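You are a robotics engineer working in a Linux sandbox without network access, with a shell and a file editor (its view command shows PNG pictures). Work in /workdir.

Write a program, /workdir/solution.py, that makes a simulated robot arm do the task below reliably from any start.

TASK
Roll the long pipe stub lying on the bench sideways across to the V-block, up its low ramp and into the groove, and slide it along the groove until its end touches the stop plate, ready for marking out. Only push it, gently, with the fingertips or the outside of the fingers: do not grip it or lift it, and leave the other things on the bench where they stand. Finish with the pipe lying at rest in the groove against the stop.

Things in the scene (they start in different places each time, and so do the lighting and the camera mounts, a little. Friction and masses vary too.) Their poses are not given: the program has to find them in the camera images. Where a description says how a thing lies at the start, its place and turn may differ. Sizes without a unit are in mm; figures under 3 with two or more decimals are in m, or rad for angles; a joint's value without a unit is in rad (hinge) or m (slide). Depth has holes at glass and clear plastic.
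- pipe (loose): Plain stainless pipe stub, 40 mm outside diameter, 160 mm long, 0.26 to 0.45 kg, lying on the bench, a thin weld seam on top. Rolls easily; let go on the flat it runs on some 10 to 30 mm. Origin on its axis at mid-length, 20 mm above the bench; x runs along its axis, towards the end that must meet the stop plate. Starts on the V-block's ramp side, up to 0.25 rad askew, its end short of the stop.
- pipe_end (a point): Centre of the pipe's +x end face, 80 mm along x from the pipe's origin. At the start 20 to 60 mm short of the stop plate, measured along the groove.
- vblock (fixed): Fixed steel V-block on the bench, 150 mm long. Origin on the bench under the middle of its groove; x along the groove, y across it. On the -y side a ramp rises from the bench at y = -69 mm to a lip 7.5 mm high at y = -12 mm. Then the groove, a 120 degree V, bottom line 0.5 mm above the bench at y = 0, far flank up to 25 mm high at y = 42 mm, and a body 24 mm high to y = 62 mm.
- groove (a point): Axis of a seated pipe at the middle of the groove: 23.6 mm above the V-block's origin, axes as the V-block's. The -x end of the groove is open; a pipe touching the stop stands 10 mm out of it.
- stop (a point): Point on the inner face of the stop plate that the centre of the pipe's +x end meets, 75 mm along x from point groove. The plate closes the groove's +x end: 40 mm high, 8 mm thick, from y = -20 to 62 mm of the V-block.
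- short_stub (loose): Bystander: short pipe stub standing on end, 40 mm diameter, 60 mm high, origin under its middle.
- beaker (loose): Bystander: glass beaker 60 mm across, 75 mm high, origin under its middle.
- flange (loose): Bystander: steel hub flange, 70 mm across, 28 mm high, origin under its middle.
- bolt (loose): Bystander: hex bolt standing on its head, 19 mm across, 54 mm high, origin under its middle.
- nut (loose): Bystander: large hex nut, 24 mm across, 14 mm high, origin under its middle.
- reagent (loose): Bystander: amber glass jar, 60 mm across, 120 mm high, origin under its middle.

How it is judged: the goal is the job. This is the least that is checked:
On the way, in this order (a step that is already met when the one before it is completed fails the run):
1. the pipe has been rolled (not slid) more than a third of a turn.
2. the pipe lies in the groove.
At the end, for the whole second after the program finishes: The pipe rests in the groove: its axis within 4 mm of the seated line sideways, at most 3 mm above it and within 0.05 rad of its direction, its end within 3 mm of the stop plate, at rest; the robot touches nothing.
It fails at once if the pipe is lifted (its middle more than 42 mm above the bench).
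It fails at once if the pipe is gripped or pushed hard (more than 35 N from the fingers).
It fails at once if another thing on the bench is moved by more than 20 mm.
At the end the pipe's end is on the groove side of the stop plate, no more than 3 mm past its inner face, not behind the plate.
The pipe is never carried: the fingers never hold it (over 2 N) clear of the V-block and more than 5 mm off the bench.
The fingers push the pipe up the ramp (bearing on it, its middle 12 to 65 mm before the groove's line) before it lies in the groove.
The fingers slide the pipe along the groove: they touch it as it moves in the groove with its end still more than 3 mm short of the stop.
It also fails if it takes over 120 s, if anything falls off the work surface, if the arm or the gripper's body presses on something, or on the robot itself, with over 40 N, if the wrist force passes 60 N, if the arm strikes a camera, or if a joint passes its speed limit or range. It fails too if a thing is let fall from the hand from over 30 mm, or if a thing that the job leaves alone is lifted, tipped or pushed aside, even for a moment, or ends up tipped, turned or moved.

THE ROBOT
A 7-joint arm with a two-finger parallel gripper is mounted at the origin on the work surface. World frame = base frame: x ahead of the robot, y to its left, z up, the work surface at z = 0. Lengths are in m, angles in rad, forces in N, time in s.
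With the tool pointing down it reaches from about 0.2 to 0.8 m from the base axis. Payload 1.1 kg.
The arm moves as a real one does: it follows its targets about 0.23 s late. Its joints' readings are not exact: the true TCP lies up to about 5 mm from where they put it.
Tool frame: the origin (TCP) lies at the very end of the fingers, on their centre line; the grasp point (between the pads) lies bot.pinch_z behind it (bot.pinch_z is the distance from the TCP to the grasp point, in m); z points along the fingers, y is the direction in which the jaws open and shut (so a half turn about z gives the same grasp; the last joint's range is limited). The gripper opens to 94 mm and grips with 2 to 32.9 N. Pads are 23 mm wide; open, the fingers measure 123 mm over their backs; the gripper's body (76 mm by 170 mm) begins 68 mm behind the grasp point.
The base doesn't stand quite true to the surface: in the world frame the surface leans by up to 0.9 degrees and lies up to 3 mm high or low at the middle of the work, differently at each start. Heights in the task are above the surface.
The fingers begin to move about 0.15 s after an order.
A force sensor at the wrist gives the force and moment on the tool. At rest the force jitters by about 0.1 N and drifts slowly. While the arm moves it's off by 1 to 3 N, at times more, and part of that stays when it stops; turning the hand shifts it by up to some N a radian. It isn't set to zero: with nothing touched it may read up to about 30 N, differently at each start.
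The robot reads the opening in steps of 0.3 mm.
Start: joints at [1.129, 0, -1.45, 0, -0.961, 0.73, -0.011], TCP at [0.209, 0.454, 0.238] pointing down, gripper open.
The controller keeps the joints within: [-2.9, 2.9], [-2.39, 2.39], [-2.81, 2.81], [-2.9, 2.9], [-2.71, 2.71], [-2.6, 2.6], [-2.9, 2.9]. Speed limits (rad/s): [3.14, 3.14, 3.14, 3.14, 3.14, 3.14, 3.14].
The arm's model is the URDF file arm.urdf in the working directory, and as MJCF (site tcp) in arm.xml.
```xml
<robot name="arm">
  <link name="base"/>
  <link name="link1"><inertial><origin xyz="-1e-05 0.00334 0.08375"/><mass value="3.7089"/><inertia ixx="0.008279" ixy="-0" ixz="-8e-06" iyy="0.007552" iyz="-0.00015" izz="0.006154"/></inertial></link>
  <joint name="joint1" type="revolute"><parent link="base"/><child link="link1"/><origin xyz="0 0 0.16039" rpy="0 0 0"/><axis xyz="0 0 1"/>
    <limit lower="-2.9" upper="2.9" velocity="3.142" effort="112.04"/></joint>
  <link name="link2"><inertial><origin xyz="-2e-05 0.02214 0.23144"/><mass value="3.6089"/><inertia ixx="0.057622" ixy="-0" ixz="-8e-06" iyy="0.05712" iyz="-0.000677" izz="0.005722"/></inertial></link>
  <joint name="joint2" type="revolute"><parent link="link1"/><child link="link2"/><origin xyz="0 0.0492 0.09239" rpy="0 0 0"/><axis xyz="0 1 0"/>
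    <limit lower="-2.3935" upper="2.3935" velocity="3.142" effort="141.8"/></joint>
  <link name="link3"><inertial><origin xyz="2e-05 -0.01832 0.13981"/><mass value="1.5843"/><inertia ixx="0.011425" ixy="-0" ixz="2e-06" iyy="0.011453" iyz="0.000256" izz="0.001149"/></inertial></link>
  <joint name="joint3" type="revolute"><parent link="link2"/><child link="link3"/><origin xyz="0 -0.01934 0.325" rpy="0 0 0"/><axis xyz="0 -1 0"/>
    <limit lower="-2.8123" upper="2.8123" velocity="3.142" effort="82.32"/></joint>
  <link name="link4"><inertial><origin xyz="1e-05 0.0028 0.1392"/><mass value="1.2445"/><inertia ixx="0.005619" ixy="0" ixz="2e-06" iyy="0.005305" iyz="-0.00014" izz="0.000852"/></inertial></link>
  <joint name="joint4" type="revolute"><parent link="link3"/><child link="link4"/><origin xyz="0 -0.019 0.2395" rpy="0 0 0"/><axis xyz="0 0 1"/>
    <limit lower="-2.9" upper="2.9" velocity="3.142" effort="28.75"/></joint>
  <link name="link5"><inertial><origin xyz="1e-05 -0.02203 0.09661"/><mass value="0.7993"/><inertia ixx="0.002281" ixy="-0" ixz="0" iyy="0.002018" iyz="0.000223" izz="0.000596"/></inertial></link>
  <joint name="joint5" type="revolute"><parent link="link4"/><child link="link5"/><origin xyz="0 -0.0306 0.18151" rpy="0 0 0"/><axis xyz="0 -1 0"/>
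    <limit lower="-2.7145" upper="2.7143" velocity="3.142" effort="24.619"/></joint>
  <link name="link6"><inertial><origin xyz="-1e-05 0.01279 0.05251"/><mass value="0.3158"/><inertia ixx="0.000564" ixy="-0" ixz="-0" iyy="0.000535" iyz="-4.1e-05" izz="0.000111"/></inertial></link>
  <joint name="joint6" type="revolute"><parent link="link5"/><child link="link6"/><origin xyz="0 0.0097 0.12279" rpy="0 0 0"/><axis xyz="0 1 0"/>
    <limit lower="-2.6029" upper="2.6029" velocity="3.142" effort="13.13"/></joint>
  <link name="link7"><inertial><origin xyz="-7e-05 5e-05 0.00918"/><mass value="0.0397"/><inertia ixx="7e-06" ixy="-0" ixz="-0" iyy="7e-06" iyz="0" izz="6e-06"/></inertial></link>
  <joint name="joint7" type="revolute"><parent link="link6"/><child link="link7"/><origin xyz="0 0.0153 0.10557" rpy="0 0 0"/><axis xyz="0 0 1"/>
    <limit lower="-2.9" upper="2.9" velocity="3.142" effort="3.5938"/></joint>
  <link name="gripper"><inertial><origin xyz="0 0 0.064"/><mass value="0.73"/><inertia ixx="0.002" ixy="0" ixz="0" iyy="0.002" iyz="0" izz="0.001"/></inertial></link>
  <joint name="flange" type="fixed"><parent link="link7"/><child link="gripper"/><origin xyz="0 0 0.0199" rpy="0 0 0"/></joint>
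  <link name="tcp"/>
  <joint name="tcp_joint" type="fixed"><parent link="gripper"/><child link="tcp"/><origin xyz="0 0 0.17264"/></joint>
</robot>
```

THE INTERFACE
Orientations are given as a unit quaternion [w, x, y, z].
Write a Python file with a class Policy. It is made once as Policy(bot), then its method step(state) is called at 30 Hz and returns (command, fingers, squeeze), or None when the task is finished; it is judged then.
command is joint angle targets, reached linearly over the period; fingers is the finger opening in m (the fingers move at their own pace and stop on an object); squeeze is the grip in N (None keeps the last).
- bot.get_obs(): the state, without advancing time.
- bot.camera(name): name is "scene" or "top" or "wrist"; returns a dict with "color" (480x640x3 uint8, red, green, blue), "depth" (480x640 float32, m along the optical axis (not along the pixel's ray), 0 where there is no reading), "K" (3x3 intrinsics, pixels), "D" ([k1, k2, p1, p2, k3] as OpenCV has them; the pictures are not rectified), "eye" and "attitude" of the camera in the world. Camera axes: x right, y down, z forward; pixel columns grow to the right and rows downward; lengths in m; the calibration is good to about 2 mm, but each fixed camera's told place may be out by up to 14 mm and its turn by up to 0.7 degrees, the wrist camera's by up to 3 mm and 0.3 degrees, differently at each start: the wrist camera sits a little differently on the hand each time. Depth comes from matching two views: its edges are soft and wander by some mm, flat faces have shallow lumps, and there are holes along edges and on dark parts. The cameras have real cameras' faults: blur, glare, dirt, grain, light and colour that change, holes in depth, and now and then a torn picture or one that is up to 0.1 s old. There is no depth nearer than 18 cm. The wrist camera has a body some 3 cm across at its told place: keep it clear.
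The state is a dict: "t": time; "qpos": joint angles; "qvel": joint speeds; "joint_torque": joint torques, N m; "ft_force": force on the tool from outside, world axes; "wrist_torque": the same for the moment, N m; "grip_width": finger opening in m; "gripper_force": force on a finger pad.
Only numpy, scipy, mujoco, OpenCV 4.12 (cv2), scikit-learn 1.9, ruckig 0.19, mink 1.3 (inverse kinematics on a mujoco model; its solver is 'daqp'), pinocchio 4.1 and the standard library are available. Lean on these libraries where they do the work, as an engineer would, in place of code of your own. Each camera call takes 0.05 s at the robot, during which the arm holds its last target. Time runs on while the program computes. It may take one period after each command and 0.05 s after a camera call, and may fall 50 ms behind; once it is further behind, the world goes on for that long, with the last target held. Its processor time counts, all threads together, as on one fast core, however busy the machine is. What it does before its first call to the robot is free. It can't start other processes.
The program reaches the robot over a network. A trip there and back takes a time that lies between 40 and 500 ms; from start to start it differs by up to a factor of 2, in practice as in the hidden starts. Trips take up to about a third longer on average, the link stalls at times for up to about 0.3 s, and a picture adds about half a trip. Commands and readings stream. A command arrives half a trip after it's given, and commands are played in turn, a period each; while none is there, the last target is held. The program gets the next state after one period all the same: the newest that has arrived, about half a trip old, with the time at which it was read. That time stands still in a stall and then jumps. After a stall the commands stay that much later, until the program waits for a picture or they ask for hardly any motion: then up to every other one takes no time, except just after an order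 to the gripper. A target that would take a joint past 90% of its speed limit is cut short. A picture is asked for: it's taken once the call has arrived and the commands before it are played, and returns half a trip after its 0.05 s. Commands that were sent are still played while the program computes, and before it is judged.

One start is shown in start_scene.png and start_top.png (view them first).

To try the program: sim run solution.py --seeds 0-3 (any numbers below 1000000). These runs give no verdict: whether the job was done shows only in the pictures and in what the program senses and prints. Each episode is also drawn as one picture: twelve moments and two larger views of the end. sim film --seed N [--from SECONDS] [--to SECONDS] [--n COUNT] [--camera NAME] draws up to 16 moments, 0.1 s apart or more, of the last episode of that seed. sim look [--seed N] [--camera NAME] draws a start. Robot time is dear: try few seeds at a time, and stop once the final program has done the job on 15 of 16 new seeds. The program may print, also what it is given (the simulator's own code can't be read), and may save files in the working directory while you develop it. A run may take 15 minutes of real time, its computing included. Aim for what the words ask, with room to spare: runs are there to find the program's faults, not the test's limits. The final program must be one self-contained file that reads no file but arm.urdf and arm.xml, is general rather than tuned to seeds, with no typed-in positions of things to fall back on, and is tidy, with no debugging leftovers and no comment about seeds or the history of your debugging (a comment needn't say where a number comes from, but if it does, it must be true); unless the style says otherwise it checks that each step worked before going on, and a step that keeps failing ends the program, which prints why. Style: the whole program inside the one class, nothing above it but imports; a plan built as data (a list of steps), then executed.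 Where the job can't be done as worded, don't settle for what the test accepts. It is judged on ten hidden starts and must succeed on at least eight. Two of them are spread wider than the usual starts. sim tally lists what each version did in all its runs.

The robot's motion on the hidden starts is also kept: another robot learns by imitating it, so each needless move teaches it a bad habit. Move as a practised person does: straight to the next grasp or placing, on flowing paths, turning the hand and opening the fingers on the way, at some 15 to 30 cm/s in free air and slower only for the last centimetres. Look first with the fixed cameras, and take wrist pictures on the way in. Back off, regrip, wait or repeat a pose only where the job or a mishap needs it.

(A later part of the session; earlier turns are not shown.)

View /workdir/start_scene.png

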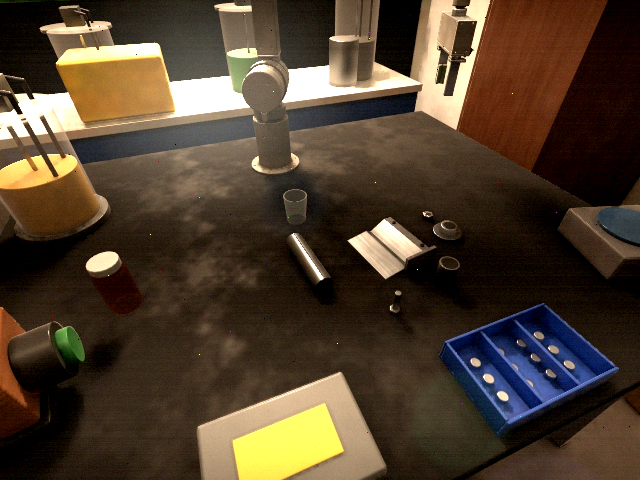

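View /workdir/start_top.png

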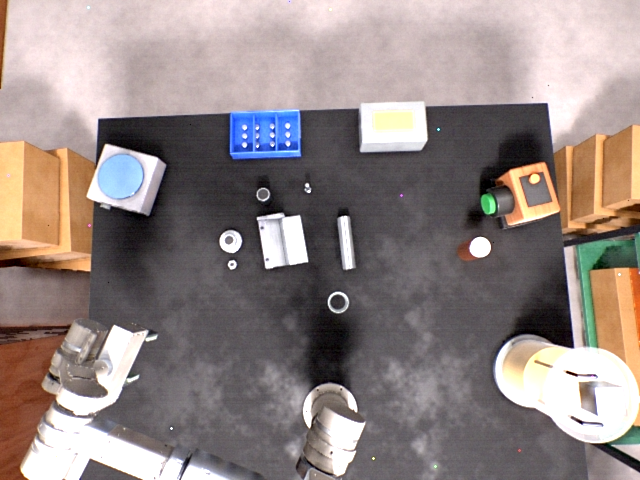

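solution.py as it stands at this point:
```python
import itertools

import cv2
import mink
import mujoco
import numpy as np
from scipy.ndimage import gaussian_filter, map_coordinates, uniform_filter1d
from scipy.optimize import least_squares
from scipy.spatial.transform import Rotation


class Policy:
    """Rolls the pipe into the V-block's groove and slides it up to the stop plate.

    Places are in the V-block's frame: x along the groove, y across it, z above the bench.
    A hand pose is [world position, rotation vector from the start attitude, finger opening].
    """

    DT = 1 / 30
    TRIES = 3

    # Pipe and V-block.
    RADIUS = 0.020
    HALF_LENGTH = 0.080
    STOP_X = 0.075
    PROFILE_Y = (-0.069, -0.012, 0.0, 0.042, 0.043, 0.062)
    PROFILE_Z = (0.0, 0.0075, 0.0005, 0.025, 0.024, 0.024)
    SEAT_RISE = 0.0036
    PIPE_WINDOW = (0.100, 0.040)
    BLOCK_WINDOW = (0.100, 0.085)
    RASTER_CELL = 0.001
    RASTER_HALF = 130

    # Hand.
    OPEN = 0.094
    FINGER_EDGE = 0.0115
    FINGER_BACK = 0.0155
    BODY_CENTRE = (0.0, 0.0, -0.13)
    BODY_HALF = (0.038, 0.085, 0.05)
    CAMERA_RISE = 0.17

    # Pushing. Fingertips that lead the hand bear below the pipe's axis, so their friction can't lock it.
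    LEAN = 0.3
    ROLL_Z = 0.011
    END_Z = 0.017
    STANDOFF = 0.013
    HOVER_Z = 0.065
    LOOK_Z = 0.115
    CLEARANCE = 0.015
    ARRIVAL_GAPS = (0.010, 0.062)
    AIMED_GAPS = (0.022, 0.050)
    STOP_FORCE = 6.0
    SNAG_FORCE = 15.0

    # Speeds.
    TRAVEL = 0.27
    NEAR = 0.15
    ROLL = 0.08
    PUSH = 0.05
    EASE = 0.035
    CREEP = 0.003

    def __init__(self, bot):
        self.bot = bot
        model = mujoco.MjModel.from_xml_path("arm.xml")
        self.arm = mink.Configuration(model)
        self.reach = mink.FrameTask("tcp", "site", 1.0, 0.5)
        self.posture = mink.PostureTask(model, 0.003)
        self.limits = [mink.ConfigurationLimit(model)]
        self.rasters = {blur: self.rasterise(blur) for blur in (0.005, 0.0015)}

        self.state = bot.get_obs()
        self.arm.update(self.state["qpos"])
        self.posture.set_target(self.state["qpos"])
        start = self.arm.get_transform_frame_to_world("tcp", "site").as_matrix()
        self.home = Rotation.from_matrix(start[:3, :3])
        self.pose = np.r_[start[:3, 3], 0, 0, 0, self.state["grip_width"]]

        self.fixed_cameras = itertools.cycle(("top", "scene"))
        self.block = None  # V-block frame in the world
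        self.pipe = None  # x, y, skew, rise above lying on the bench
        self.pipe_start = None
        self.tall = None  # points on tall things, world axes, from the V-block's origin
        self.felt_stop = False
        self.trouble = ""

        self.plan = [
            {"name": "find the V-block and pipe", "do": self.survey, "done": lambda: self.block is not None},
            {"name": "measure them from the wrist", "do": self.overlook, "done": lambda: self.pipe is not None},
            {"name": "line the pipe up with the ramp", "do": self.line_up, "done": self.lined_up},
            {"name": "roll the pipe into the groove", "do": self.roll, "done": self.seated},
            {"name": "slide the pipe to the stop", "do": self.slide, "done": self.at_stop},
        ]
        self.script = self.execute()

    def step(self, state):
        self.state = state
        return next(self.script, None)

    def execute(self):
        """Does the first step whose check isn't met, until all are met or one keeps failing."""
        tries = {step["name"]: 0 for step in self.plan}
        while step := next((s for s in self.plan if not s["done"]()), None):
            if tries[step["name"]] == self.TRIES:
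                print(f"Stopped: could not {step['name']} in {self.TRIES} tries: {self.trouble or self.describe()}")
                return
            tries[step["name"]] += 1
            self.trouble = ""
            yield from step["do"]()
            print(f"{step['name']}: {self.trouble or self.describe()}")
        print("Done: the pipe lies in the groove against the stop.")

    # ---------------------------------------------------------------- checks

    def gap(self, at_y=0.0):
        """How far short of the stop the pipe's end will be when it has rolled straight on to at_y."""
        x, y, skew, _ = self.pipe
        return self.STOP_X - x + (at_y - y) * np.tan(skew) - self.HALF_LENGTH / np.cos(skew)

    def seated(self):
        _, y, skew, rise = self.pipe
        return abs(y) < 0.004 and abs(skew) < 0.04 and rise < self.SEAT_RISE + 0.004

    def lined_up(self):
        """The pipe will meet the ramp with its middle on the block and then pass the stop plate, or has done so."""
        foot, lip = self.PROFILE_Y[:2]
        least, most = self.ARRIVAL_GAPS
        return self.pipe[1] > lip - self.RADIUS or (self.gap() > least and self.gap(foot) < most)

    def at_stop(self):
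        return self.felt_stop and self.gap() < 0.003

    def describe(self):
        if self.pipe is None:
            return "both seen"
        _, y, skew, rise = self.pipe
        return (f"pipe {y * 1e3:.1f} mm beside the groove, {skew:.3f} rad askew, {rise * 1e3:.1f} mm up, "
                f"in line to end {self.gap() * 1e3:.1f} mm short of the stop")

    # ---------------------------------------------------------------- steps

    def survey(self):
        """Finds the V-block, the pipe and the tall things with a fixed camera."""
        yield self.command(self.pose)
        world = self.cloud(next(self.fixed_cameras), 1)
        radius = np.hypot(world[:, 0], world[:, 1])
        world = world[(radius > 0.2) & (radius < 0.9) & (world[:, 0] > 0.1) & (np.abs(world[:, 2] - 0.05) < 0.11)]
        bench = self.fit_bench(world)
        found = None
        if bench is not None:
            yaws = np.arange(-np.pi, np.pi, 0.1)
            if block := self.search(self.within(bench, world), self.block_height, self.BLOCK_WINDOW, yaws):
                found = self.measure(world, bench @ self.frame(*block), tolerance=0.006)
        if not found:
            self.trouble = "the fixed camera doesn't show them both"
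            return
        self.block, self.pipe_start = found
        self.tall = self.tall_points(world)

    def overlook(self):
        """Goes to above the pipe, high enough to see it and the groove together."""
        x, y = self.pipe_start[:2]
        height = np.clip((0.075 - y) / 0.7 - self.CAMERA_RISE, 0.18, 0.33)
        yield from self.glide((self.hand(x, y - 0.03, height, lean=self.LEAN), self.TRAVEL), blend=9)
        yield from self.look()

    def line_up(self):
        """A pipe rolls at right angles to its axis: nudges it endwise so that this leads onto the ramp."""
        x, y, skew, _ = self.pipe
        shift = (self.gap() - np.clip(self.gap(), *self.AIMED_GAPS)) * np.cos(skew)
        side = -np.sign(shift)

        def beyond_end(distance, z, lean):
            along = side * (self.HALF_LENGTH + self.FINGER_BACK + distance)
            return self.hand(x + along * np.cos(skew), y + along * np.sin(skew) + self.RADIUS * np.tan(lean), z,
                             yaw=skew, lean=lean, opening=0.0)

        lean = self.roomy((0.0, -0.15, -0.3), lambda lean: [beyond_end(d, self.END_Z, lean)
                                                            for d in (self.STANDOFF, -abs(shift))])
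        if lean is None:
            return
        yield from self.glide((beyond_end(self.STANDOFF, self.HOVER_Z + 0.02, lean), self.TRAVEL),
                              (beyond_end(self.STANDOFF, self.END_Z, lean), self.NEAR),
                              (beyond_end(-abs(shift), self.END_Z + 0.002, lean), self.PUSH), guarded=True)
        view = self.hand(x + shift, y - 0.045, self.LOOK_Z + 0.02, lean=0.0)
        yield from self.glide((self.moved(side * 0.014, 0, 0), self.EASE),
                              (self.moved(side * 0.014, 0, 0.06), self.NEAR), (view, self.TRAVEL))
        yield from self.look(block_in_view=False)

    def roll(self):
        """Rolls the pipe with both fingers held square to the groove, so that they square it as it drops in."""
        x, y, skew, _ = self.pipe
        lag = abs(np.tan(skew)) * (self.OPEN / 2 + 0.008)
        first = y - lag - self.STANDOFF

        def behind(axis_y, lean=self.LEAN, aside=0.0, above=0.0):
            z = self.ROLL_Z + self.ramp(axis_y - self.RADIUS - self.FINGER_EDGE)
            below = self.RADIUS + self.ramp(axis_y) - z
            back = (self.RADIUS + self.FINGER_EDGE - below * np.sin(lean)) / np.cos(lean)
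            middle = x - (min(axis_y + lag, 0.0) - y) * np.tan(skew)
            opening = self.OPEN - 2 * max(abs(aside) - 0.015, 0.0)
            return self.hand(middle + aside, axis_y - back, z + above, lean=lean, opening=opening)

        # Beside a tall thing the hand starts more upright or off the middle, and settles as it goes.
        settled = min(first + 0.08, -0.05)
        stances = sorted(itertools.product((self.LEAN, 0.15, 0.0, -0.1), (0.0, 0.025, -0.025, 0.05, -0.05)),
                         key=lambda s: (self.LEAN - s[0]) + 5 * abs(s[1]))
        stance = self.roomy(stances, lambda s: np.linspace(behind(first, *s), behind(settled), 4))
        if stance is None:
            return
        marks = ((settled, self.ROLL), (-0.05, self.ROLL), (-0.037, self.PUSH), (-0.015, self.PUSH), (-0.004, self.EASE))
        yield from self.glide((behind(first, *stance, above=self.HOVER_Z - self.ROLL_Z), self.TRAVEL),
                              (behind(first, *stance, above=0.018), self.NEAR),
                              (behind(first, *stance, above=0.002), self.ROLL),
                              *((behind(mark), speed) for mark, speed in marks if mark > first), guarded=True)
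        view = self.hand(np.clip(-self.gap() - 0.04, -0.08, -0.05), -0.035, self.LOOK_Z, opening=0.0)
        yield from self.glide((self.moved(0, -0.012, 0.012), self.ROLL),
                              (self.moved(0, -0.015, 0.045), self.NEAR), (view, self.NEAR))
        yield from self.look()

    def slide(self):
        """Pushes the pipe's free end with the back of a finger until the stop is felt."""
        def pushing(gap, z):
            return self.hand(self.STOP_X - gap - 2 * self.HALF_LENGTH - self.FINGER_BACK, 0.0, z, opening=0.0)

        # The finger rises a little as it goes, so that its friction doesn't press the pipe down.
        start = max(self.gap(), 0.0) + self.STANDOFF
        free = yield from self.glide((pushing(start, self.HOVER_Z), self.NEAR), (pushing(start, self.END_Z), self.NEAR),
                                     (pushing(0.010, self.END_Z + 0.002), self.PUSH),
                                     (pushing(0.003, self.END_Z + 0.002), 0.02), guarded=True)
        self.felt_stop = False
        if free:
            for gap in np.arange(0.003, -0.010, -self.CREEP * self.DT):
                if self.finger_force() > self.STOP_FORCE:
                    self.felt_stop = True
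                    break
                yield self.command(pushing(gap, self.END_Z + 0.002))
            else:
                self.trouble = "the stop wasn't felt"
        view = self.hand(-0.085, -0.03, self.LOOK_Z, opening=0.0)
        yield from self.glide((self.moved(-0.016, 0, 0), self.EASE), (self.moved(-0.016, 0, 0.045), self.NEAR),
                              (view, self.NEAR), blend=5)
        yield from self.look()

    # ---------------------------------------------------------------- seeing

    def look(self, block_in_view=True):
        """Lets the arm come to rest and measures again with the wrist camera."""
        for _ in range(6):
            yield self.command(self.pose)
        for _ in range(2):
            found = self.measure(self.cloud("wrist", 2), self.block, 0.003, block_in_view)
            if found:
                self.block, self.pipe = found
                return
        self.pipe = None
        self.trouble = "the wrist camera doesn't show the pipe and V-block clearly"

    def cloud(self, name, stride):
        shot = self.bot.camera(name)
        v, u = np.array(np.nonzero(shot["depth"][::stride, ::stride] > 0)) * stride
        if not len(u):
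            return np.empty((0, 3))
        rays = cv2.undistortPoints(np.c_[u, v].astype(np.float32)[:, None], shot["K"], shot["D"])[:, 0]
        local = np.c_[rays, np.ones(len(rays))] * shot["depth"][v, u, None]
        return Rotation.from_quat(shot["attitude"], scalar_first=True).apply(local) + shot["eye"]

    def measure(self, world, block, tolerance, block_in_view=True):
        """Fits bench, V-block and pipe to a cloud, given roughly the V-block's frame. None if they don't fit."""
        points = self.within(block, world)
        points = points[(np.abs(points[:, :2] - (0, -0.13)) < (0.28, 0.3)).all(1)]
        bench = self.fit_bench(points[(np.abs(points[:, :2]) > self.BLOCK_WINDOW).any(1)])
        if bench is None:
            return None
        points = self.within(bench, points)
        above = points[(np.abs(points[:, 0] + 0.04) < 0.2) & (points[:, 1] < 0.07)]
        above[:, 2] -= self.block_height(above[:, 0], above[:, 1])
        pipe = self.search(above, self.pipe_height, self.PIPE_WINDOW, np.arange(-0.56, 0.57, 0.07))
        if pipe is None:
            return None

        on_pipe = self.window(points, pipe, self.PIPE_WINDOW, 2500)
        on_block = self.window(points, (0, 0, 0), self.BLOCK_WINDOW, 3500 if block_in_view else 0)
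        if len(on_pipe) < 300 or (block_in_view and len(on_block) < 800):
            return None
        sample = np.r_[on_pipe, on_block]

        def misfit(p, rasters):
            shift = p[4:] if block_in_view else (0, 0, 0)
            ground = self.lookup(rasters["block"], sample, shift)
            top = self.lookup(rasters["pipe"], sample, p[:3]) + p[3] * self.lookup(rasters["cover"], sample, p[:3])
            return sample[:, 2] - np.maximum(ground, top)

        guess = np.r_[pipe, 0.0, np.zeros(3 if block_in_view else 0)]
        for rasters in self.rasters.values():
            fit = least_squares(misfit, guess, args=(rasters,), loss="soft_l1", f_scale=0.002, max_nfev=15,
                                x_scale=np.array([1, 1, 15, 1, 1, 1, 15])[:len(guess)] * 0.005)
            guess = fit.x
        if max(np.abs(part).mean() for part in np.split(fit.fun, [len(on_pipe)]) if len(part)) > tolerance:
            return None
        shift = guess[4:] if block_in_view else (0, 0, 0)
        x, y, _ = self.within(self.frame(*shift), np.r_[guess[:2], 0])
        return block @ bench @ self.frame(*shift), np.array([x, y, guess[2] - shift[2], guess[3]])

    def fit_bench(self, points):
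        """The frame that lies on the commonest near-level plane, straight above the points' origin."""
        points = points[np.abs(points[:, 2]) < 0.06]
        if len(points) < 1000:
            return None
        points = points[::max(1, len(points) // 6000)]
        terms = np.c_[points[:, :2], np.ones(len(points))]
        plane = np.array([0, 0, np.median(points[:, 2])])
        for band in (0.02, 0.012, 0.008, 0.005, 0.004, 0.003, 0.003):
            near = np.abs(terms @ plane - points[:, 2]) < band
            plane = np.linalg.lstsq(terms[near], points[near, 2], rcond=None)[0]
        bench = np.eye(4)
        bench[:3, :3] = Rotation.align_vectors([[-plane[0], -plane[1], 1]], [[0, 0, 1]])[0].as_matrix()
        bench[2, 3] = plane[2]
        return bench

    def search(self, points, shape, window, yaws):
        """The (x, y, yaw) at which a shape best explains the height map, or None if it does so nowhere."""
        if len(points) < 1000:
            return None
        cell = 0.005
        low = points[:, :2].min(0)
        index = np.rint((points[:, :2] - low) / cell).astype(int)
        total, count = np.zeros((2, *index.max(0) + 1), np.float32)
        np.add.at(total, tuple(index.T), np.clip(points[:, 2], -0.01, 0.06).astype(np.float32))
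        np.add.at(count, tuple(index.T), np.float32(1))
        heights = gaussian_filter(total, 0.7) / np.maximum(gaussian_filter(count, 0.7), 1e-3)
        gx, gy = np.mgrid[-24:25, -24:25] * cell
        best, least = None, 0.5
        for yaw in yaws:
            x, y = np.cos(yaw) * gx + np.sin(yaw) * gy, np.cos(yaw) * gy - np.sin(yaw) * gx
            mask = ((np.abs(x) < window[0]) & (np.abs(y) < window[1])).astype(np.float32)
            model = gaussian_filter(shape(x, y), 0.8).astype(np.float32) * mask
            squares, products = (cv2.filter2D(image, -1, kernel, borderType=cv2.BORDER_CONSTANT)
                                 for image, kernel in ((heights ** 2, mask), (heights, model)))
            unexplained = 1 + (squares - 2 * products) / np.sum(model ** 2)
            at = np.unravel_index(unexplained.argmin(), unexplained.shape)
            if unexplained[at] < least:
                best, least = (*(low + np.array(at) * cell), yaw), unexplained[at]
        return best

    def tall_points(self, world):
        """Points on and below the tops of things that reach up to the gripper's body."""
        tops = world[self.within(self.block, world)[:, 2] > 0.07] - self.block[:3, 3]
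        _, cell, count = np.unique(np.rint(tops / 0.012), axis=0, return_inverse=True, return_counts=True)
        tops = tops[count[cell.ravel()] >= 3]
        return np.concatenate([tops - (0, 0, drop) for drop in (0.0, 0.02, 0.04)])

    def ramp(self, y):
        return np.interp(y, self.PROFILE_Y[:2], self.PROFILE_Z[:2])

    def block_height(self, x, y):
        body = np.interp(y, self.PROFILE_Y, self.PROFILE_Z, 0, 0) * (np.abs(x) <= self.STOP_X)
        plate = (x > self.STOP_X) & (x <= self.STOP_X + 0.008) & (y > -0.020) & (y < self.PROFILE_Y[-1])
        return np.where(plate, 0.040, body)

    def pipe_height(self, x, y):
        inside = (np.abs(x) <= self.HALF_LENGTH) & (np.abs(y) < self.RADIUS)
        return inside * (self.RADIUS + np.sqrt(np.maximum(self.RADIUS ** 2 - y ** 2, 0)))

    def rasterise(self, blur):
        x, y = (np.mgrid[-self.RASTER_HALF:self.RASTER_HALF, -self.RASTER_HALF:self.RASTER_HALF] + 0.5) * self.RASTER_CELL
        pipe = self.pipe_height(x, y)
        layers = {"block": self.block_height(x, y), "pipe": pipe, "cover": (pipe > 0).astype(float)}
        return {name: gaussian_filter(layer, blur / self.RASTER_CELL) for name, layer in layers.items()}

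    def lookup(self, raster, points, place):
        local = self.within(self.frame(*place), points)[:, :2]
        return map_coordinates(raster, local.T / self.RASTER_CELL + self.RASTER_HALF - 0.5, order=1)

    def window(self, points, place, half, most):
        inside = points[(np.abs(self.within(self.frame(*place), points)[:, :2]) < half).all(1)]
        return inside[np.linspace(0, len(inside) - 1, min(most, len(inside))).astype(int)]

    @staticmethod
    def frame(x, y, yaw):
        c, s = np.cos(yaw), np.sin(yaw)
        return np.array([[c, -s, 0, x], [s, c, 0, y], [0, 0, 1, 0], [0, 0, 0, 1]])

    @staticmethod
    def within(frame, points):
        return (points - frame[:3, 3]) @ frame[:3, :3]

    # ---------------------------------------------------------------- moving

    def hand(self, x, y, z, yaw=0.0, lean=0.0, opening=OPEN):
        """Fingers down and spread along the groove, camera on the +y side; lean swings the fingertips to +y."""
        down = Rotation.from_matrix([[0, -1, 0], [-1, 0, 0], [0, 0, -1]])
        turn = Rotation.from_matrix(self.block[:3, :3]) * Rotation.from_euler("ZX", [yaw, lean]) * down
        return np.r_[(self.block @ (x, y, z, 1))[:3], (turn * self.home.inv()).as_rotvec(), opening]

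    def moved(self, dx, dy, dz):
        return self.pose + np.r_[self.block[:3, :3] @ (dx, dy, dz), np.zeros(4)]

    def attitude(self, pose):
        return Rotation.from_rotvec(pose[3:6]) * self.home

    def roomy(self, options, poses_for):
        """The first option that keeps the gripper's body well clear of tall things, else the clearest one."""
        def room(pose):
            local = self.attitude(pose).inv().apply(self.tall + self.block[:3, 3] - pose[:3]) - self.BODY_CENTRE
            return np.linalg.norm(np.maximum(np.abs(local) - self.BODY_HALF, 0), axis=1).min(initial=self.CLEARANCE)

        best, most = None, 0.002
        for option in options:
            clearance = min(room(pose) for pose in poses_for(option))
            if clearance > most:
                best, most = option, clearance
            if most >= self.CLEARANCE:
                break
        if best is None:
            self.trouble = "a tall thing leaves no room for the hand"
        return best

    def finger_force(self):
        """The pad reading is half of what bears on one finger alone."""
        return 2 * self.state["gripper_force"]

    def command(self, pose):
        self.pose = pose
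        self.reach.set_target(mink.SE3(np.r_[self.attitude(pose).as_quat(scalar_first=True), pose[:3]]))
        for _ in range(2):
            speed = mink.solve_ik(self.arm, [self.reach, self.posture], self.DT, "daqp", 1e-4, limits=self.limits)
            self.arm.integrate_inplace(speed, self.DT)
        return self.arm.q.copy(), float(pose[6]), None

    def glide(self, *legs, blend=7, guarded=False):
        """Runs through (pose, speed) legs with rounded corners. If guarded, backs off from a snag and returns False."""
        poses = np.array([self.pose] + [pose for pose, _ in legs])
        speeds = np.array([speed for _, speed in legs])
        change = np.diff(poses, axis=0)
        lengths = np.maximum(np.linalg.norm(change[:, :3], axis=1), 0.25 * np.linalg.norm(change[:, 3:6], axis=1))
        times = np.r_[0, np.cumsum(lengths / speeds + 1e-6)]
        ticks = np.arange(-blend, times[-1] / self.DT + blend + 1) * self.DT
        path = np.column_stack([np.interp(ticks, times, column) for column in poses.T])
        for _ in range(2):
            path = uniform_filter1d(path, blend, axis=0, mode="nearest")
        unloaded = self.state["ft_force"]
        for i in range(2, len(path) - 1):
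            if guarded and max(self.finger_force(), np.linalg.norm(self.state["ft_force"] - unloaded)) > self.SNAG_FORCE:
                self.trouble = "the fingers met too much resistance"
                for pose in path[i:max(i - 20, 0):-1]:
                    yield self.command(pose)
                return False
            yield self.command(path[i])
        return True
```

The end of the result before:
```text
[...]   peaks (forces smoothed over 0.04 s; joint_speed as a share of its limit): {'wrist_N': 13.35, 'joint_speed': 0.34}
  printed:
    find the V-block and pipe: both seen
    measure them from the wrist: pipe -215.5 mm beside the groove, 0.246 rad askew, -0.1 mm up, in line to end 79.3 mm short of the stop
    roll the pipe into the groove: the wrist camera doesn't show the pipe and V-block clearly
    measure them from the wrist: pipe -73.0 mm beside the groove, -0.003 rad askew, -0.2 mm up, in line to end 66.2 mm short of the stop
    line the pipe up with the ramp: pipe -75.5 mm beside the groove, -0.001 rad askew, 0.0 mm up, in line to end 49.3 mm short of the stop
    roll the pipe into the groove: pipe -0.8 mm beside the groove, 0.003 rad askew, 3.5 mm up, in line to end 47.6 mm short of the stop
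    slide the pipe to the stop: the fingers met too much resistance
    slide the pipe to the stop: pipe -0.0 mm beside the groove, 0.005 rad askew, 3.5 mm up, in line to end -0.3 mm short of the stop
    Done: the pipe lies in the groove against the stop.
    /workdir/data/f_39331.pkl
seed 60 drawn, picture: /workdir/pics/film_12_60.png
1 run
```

```bash
cd /workdir; sed -i 's/tolerance=0.006/tolerance=0.008/; s/self.block, 0.003, block_in_view/self.block, 0.0035, block_in_view/' solution.py; sim run solution.py --seeds 60; sim run solution.py --seeds 1000-1003
```

```text
seed 60: ran (21.73 s, 0.52 s of it while the program computed)
  peaks (forces smoothed over 0.04 s; joint_speed as a share of its limit): {'wrist_N': 13.43, 'joint_speed': 0.34}
  printed:
    find the V-block and pipe: both seen
    measure them from the wrist: pipe -215.5 mm beside the groove, 0.246 rad askew, -0.1 mm up, in line to end 79.3 mm short of the stop
    roll the pipe into the groove: pipe -0.5 mm beside the groove, 0.005 rad askew, 3.6 mm up, in line to end 65.9 mm short of the stop
    slide the pipe to the stop: pipe -0.3 mm beside the groove, 0.008 rad askew, 3.5 mm up, in line to end -0.0 mm short of the stop
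    Done: the pipe lies in the groove against the stop.
seed 60 drawn, picture: /workdir/pics/film_13_60.png
1 run
seed 1000: ran (20.99 s, 0.67 s of it while the program computed)
  peaks (forces smoothed over 0.04 s; joint_speed as a share of its limit): {'wrist_N': 11.3, 'joint_speed': 0.33}
  printed:
    find the V-block and pipe: both seen
    measure them from the wrist: pipe -251.5 mm beside the groove, 0.131 rad askew, 0.0 mm up, in line to end 69.1 mm short of the stop
    roll the pipe into the groove: pipe -0.7 mm beside the groove, 0.004 rad askew, 3.6 mm up, in line to end 55.3 mm short of the stop
    slide the pipe to the stop: pipe -0.3 mm beside the groove, 0.007 rad askew, 3.6 mm up, in line to end 1.0 mm short of the stop
    Done: the pipe lies in the groove against the stop.
seed 1001: ran (25.39 s, 0.65 s of it while the program computed)
  peaks (forces smoothed over 0.04 s; joint_speed as a share of its limit): {'wrist_N': 12.1, 'joint_speed': 0.31}
  printed:
    find the V-block and pipe: both seen
    measure them from the wrist: pipe -250.3 mm beside the groove, -0.201 rad askew, -0.1 mm up, in line to end -1.1 mm short of the stop
    line the pipe up with the ramp: pipe -248.1 mm beside the groove, -0.199 rad askew, -0.0 mm up, in line to end 19.1 mm short of the stop
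    roll the pipe into the groove: pipe -0.4 mm beside the groove, 0.005 rad askew, 3.5 mm up, in line to end 41.7 mm short of the stop
    slide the pipe to the stop: pipe -0.2 mm beside the groove, 0.004 rad askew, 3.5 mm up, in line to end 0.3 mm short of the stop
    Done: the pipe lies in the groove against the stop.
seed 1002: ran (25.36 s, 0.64 s of it while the program computed)
  peaks (forces smoothed over 0.04 s; joint_speed as a share of its limit): {'wrist_N': 13.31, 'joint_speed': 0.31}
  printed:
    find the V-block and pipe: both seen
    measure them from the wrist: pipe -215.9 mm beside the groove, -0.186 rad askew, 0.1 mm up, in line to end 1.9 mm short of the stop
    line the pipe up with the ramp: pipe -211.5 mm beside the groove, -0.187 rad askew, 0.2 mm up, in line to end 20.4 mm short of the stop
    roll the pipe into the groove: pipe -0.8 mm beside the groove, 0.004 rad askew, 3.7 mm up, in line to end 39.5 mm short of the stop
    slide the pipe to the stop: pipe -0.2 mm beside the groove, 0.007 rad askew, 3.6 mm up, in line to end 0.4 mm short of the stop
    Done: the pipe lies in the groove against the stop.
seed 1003: ran (19.82 s, 0.63 s of it while the program computed)
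  peaks (forces smoothed over 0.04 s; joint_speed as a share of its limit): {'wrist_N': 12.45, 'joint_speed': 0.32}
  printed:
    find the V-block and pipe: both seen
    measure them from the wrist: pipe -198.5 mm beside the groove, 0.055 rad askew, 0.0 mm up, in line to end 40.7 mm short of the stop
    roll the pipe into the groove: pipe -0.5 mm beside the groove, 0.003 rad askew, 3.5 mm up, in line to end 32.1 mm short of the stop
    slide the pipe to the stop: pipe -0.2 mm beside the groove, 0.008 rad askew, 3.6 mm up, in line to end 0.2 mm short of the stop
    Done: the pipe lies in the groove against the stop.
seed 1000 drawn, picture: /workdir/pics/film_17_1000.png
seed 1001 drawn, picture: /workdir/pics/film_17_1001.png
seed 1002 drawn, picture: /workdir/pics/film_17_1002.png
seed 1003 drawn, picture: /workdir/pics/film_17_1003.png
4 run
```

```bash
cd /workdir; sim film --seed 1001 --from 11 --to 17 --n 16 --camera wrist; cp $(ls -t pics/part_*_1001.png|head -1) a.png; python -c "
import cv2,numpy as np
cv2.imwrite('m.png',np.vstack([np.hstack([cv2.imread(f'pics/film_17_{s}.png')[675:] for s in r]) for r in ((1000,1001),(1002,1003))]))"
```

View /workdir/a.png

View /workdir/m.png

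```text
picture: /workdir/pics/part_1_1001.png
```

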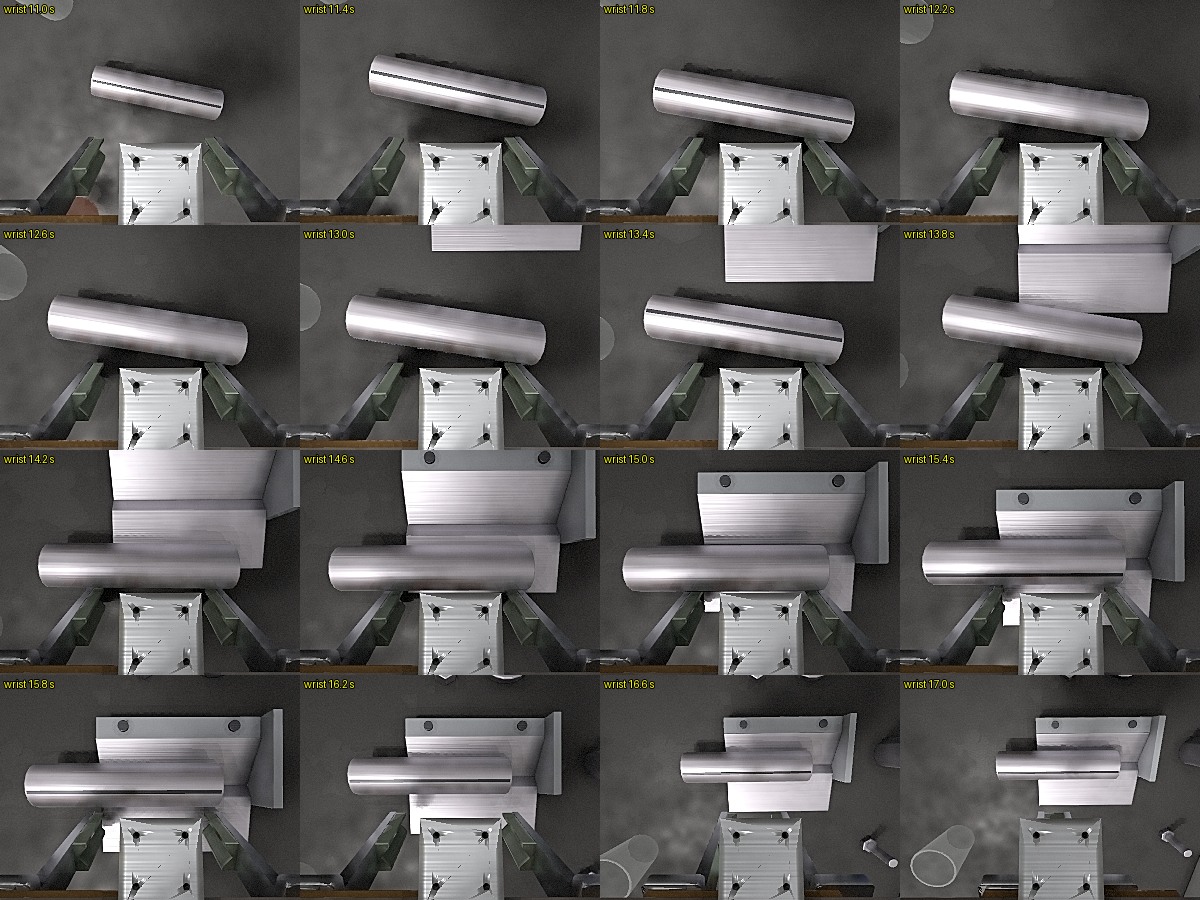

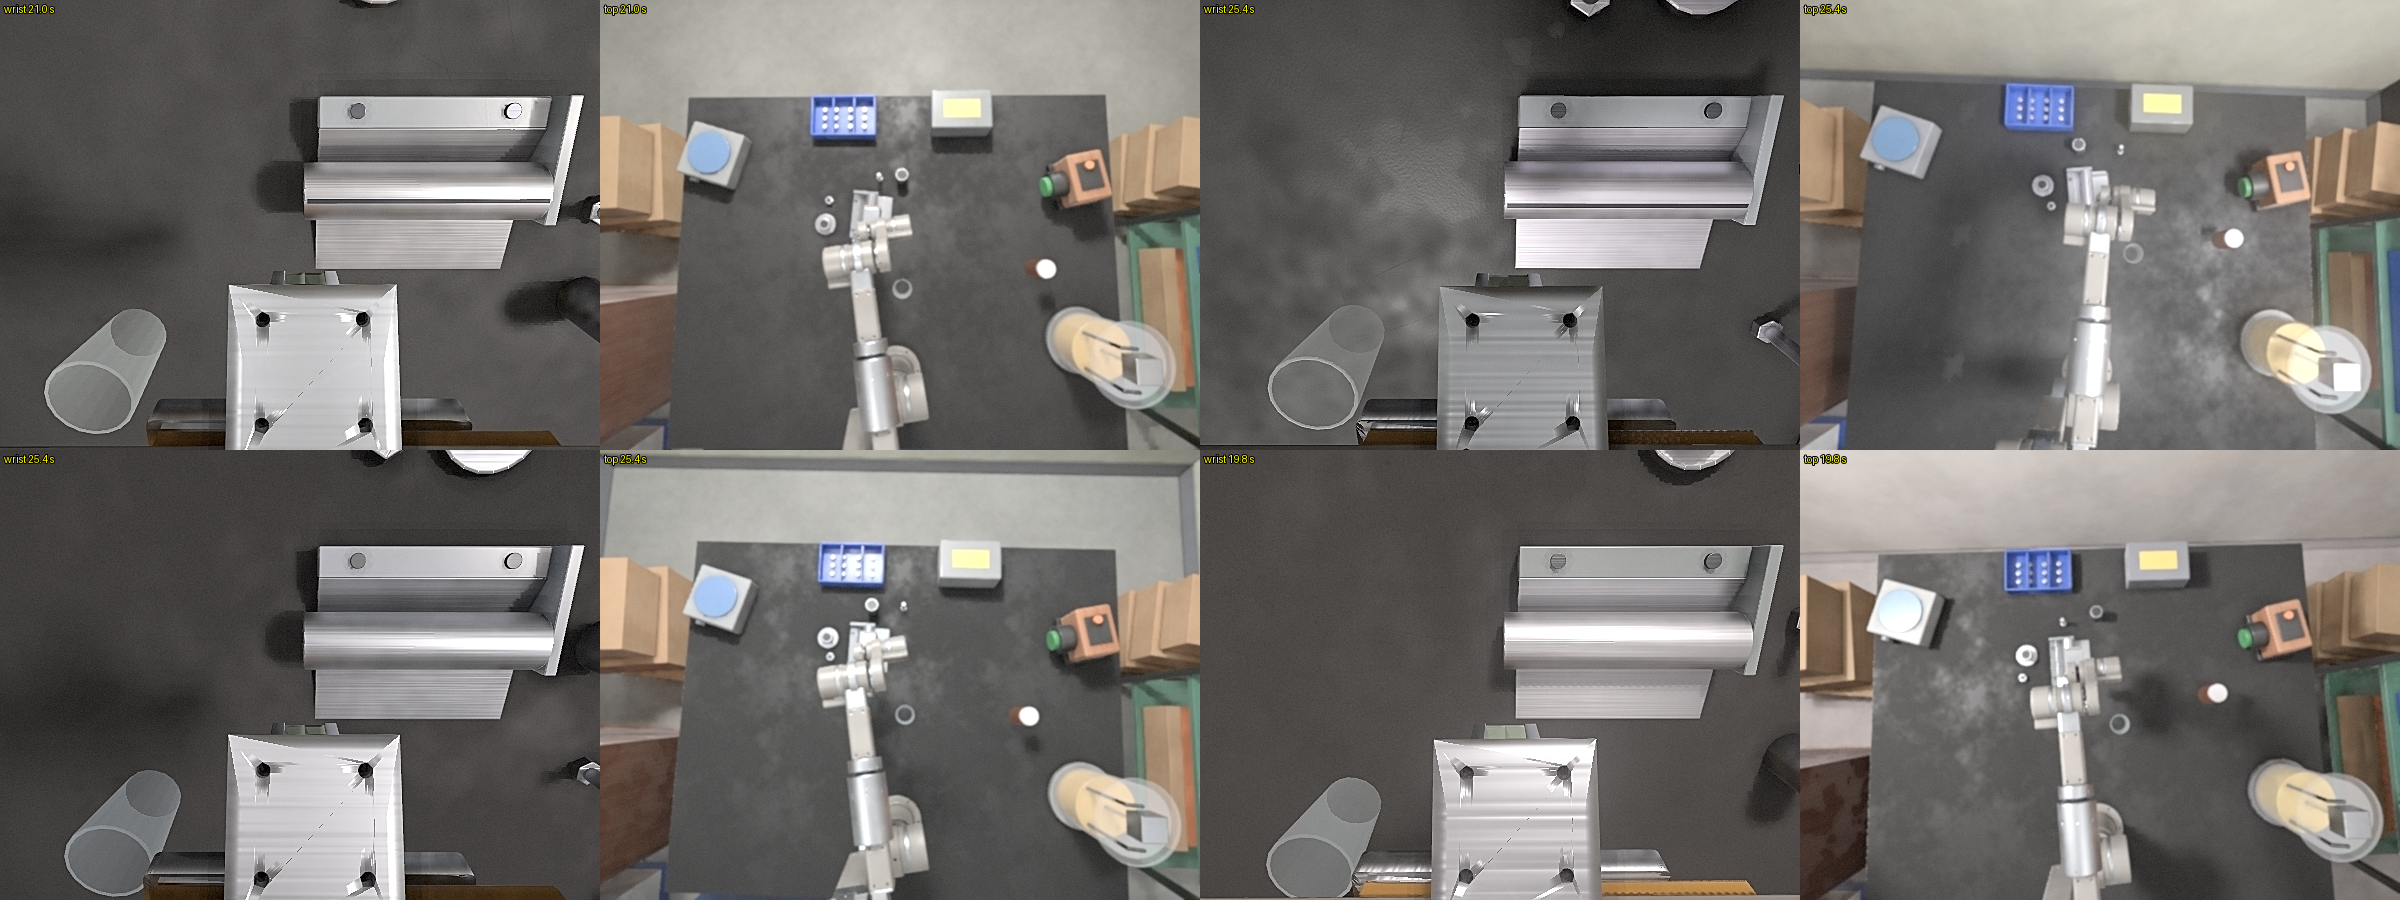

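```bash
cd /workdir; sim run solution.py --seeds 1004-1009 | grep -v "both seen\|drawn"
```

```text
seed 1004: ran (19.89 s, 0.7 s of it while the program computed)
  peaks (forces smoothed over 0.04 s; joint_speed as a share of its limit): {'wrist_N': 12.01, 'joint_speed': 0.31}
  printed:
    measure them from the wrist: pipe -186.5 mm beside the groove, 0.036 rad askew, -0.1 mm up, in line to end 41.3 mm short of the stop
    roll the pipe into the groove: pipe -0.5 mm beside the groove, 0.006 rad askew, 3.5 mm up, in line to end 35.1 mm short of the stop
    slide the pipe to the stop: pipe -0.2 mm beside the groove, 0.004 rad askew, 3.5 mm up, in line to end 0.0 mm short of the stop
    Done: the pipe lies in the groove against the stop.
seed 1005: ran (19.17 s, 0.71 s of it while the program computed)
  peaks (forces smoothed over 0.04 s; joint_speed as a share of its limit): {'wrist_N': 12.39, 'joint_speed': 0.33}
  printed:
    measure them from the wrist: pipe -172.0 mm beside the groove, 0.005 rad askew, -0.2 mm up, in line to end 27.6 mm short of the stop
    roll the pipe into the groove: pipe -0.5 mm beside the groove, 0.003 rad askew, 3.4 mm up, in line to end 27.5 mm short of the stop
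    slide the pipe to the stop: pipe -0.3 mm beside the groove, 0.005 rad askew, 3.4 mm up, in line to end 0.1 mm short of the stop
    Done: the pipe lies in the groove against the stop.
seed 1006: ran (20.2 s, 0.58 s of it while the program computed)
  peaks (forces smoothed over 0.04 s; joint_speed as a share of its limit): {'wrist_N': 12.66, 'joint_speed': 0.33}
  printed:
    measure them from the wrist: pipe -236.9 mm beside the groove, -0.069 rad askew, -0.0 mm up, in line to end 12.7 mm short of the stop
    roll the pipe into the groove: pipe -0.6 mm beside the groove, 0.005 rad askew, 3.6 mm up, in line to end 23.1 mm short of the stop
    slide the pipe to the stop: pipe -0.2 mm beside the groove, 0.003 rad askew, 3.5 mm up, in line to end 0.0 mm short of the stop
    Done: the pipe lies in the groove against the stop.
seed 1007: ran (23.84 s, 0.77 s of it while the program computed)
  peaks (forces smoothed over 0.04 s; joint_speed as a share of its limit): {'wrist_N': 11.87, 'joint_speed': 0.34}
  printed:
    measure them from the wrist: pipe -181.0 mm beside the groove, -0.152 rad askew, 0.1 mm up, in line to end 7.8 mm short of the stop
    line the pipe up with the ramp: pipe -179.0 mm beside the groove, -0.154 rad askew, 0.0 mm up, in line to end 22.0 mm short of the stop
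    roll the pipe into the groove: pipe -0.5 mm beside the groove, 0.004 rad askew, 3.6 mm up, in line to end 38.5 mm short of the stop
    slide the pipe to the stop: pipe -0.3 mm beside the groove, 0.005 rad askew, 3.6 mm up, in line to end 0.5 mm short of the stop
    Done: the pipe lies in the groove against the stop.
seed 1008: ran (25.93 s, 0.74 s of it while the program computed)
  peaks (forces smoothed over 0.04 s; joint_speed as a share of its limit): {'wrist_N': 10.94, 'joint_speed': 0.34}
  printed:
    measure them from the wrist: pipe -185.7 mm beside the groove, -0.238 rad askew, -0.1 mm up, in line to end -23.9 mm short of the stop
    line the pipe up with the ramp: pipe -175.1 mm beside the groove, -0.237 rad askew, -0.1 mm up, in line to end 22.8 mm short of the stop
    roll the pipe into the groove: pipe -0.2 mm beside the groove, 0.001 rad askew, 3.4 mm up, in line to end 44.4 mm short of the stop
    slide the pipe to the stop: pipe 0.0 mm beside the groove, 0.003 rad askew, 3.4 mm up, in line to end 0.0 mm short of the stop
    Done: the pipe lies in the groove against the stop.
seed 1009: ran (20.32 s, 0.53 s of it while the program computed)
  peaks (forces smoothed over 0.04 s; joint_speed as a share of its limit): {'wrist_N': 12.79, 'joint_speed': 0.33}
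  printed:
    measure them from the wrist: pipe -209.3 mm beside the groove, 0.003 rad askew, -0.1 mm up, in line to end 28.6 mm short of the stop
    roll the pipe into the groove: pipe -0.7 mm beside the groove, 0.005 rad askew, 3.5 mm up, in line to end 27.5 mm short of the stop
    slide the pipe to the stop: pipe -0.1 mm beside the groove, 0.007 rad askew, 3.5 mm up, in line to end -0.3 mm short of the stop
    Done: the pipe lies in the groove against the stop.
6 run
```

```bash
cd /workdir; sim run solution.py --seeds 1010-1015 | grep -v "both seen\|drawn"; sim tally; python - <<'E'
import cv2,numpy as np,glob
t=[]
for s in range(1004,1016):
    im=cv2.imread(sorted(glob.glob(f'pics/film_*_{s}.png'))[-1])
    a=np.hstack([im[:225,:300],im[450:675,900:],cv2.resize(im[675:,:600],(300,225))]); cv2.putText(a,str(s),(5,215),0,.6,(0,255,255),2); t.append(a)
cv2.imwrite('m.png',np.vstack([np.hstack(t[i:i+2]) for i in range(0,12,2)]))
E
```

View /workdir/m.png

```text
seed 1010: ran (19.11 s, 0.73 s of it while the program computed)
  peaks (forces smoothed over 0.04 s; joint_speed as a share of its limit): {'wrist_N': 12.35, 'joint_speed': 0.32}
  printed:
    measure them from the wrist: pipe -195.6 mm beside the groove, 0.032 rad askew, -0.0 mm up, in line to end 34.4 mm short of the stop
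    roll the pipe into the groove: pipe -0.6 mm beside the groove, 0.003 rad askew, 3.5 mm up, in line to end 26.8 mm short of the stop
    slide the pipe to the stop: pipe -0.2 mm beside the groove, 0.006 rad askew, 3.5 mm up, in line to end -0.2 mm short of the stop
    Done: the pipe lies in the groove against the stop.
seed 1011: ran (26.37 s, 0.66 s of it while the program computed)
  peaks (forces smoothed over 0.04 s; joint_speed as a share of its limit): {'wrist_N': 14.13, 'joint_speed': 0.32}
  printed:
    measure them from the wrist: pipe -231.0 mm beside the groove, 0.243 rad askew, -0.0 mm up, in line to end 106.3 mm short of the stop
    line the pipe up with the ramp: pipe -219.8 mm beside the groove, 0.244 rad askew, 0.0 mm up, in line to end 51.9 mm short of the stop
    roll the pipe into the groove: pipe -0.6 mm beside the groove, 0.005 rad askew, 3.6 mm up, in line to end 34.8 mm short of the stop
    slide the pipe to the stop: pipe -0.3 mm beside the groove, 0.007 rad askew, 3.6 mm up, in line to end 0.1 mm short of the stop
    Done: the pipe lies in the groove against the stop.
seed 1012: ran (24.57 s, 0.6 s of it while the program computed)
  peaks (forces smoothed over 0.04 s; joint_speed as a share of its limit): {'wrist_N': 11.46, 'joint_speed': 0.31}
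  printed:
    measure them from the wrist: pipe -204.0 mm beside the groove, -0.176 rad askew, -0.2 mm up, in line to end -0.3 mm short of the stop
    line the pipe up with the ramp: pipe -200.3 mm beside the groove, -0.174 rad askew, -0.0 mm up, in line to end 23.4 mm short of the stop
    roll the pipe into the groove: pipe -0.4 mm beside the groove, 0.004 rad askew, 3.5 mm up, in line to end 40.8 mm short of the stop
    slide the pipe to the stop: pipe -0.3 mm beside the groove, 0.004 rad askew, 3.5 mm up, in line to end -0.1 mm short of the stop
    Done: the pipe lies in the groove against the stop.
seed 1013: ran (21.72 s, 0.82 s of it while the program computed)
  peaks (forces smoothed over 0.04 s; joint_speed as a share of its limit): {'wrist_N': 11.39, 'joint_speed': 0.33}
  printed:
    measure them from the wrist: pipe -246.7 mm beside the groove, 0.039 rad askew, -0.0 mm up, in line to end 40.7 mm short of the stop
    roll the pipe into the groove: pipe -0.5 mm beside the groove, 0.004 rad askew, 3.6 mm up, in line to end 38.0 mm short of the stop
    slide the pipe to the stop: pipe -0.1 mm beside the groove, 0.004 rad askew, 3.6 mm up, in line to end -0.0 mm short of the stop
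    Done: the pipe lies in the groove against the stop.
seed 1014: ran (20.98 s, 0.79 s of it while the program computed)
  peaks (forces smoothed over 0.04 s; joint_speed as a share of its limit): {'wrist_N': 12.49, 'joint_speed': 0.31}
  printed:
    measure them from the wrist: pipe -247.4 mm beside the groove, 0.082 rad askew, 0.0 mm up, in line to end 57.1 mm short of the stop
    roll the pipe into the groove: pipe -0.6 mm beside the groove, 0.006 rad askew, 3.6 mm up, in line to end 43.8 mm short of the stop
    slide the pipe to the stop: pipe -0.2 mm beside the groove, 0.008 rad askew, 3.6 mm up, in line to end -0.1 mm short of the stop
    Done: the pipe lies in the groove against the stop.
seed 1015: ran (24.41 s, 0.72 s of it while the program computed)
  peaks (forces smoothed over 0.04 s; joint_speed as a share of its limit): {'wrist_N': 11.71, 'joint_speed': 0.33}
  printed:
    measure them from the wrist: pipe -256.7 mm beside the groove, 0.099 rad askew, 0.0 mm up, in line to end 77.1 mm short of the stop
    line the pipe up with the ramp: pipe -255.1 mm beside the groove, 0.096 rad askew, 0.1 mm up, in line to end 48.1 mm short of the stop
    roll the pipe into the groove: pipe -0.7 mm beside the groove, 0.004 rad askew, 3.6 mm up, in line to end 34.9 mm short of the stop
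    slide the pipe to the stop: pipe -0.3 mm beside the groove, 0.005 rad askew, 3.7 mm up, in line to end -0.2 mm short of the stop
    Done: the pipe lies in the groove against the stop.
6 run
version 1, cap.py: 2 runs, on seeds 0-1; peak wrist force 0 N, highest fall 0 mm, largest shift of a thing to be left alone 0 mm
version 2, e1.py: 1 runs, on seeds 5; peak wrist force 16 N, highest fall 0 mm, largest shift of a thing to be left alone 0 mm
version 3, e2.py: 1 runs, on seeds 5; peak wrist force 29 N, highest fall 0 mm, largest shift of a thing to be left alone 0 mm
version 4, dev.py: 7 runs, on seeds 13,23,38,41,46,49,52; peak wrist force 15 N, highest fall 0 mm, largest shift of a thing to be left alone 0 mm
version 5, fault.py: 1 runs, on seeds 60; peak wrist force 13 N, highest fall 0 mm, largest shift of a thing to be left alone 0 mm
version 6, solution.py as it stands: 17 runs, on seeds 60,1000-1015; peak wrist force 14 N, highest fall 0 mm, largest shift of a thing to be left alone 0 mm
```

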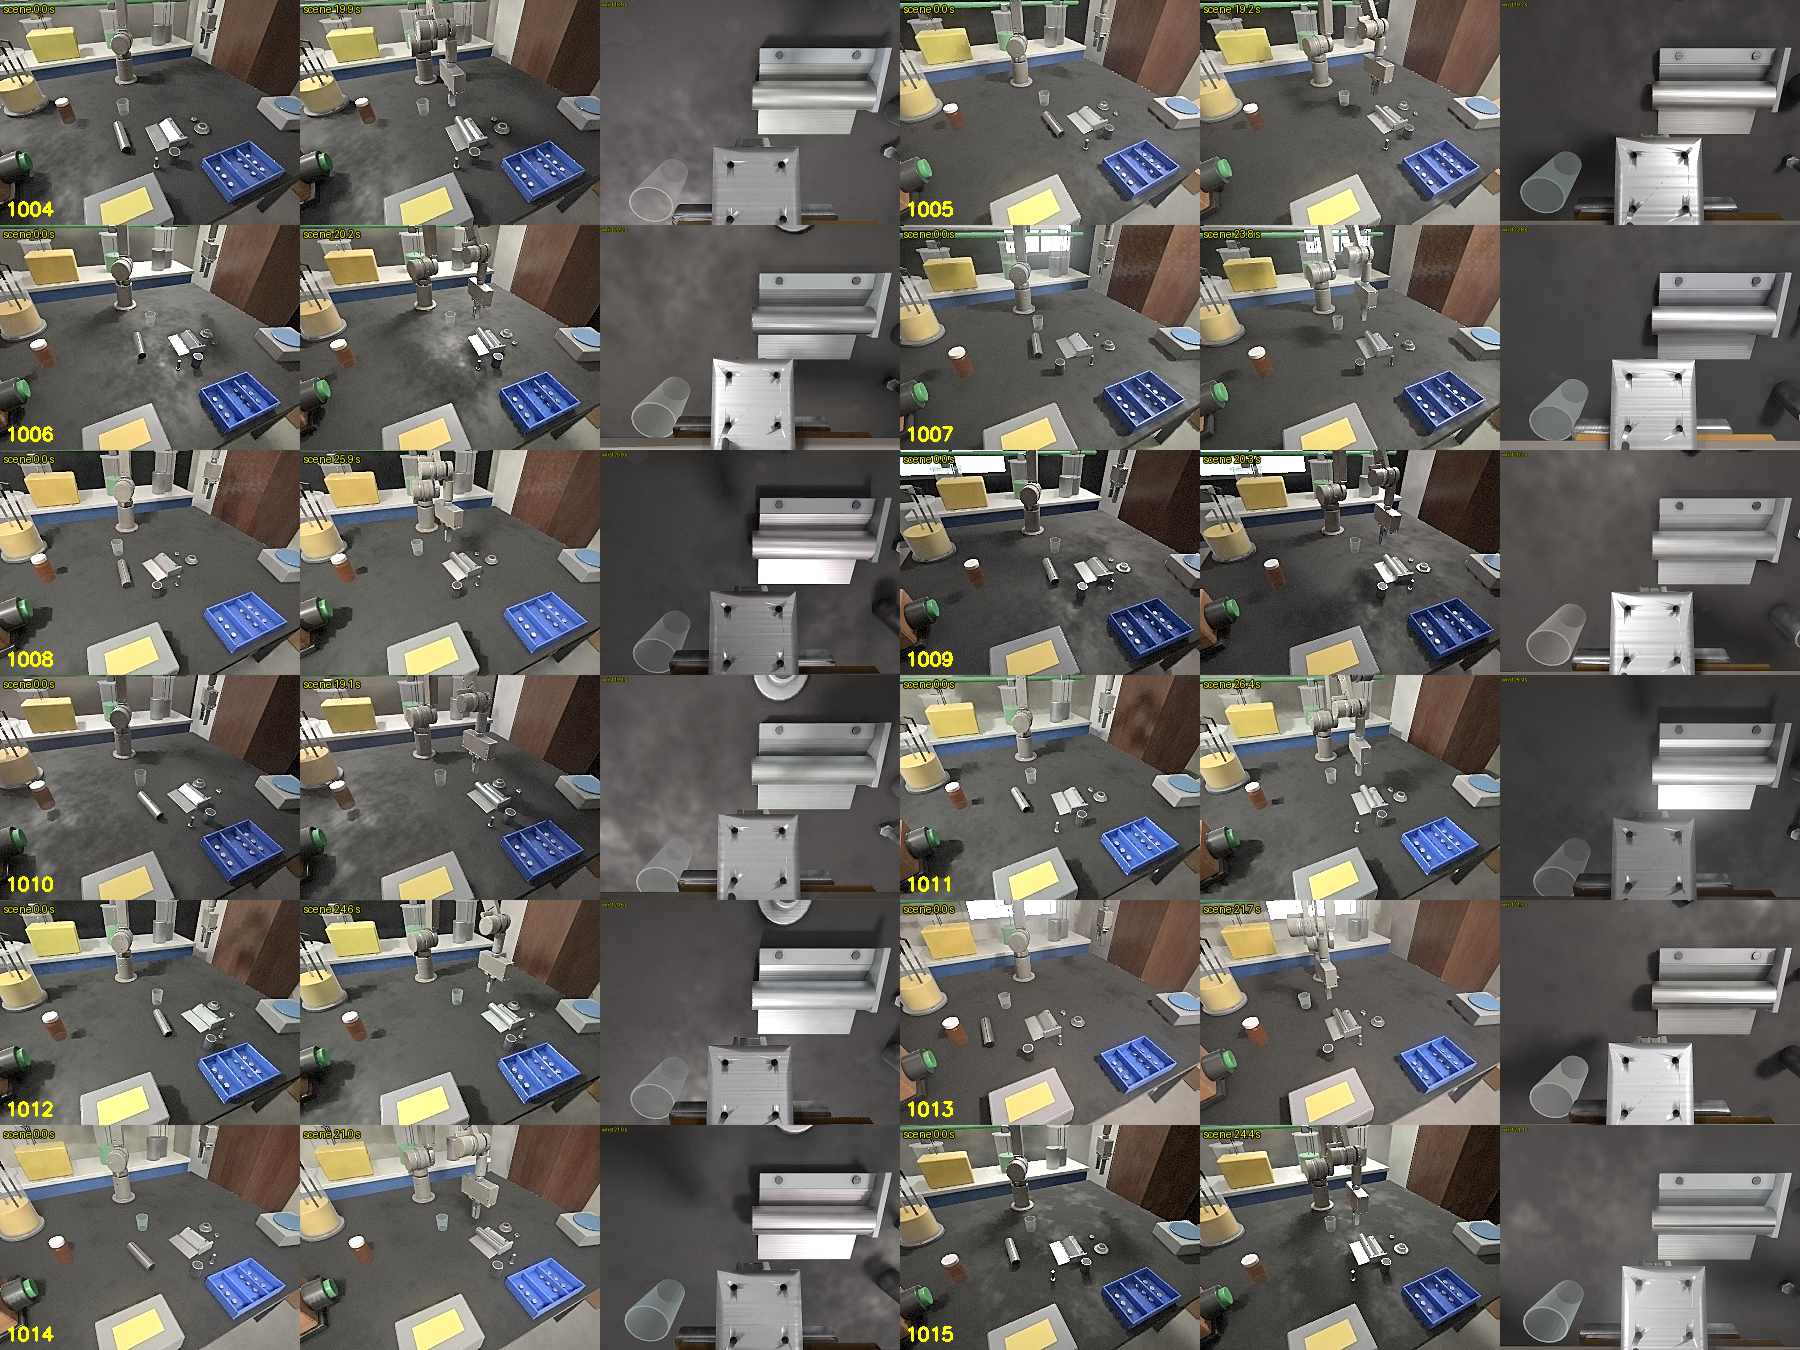

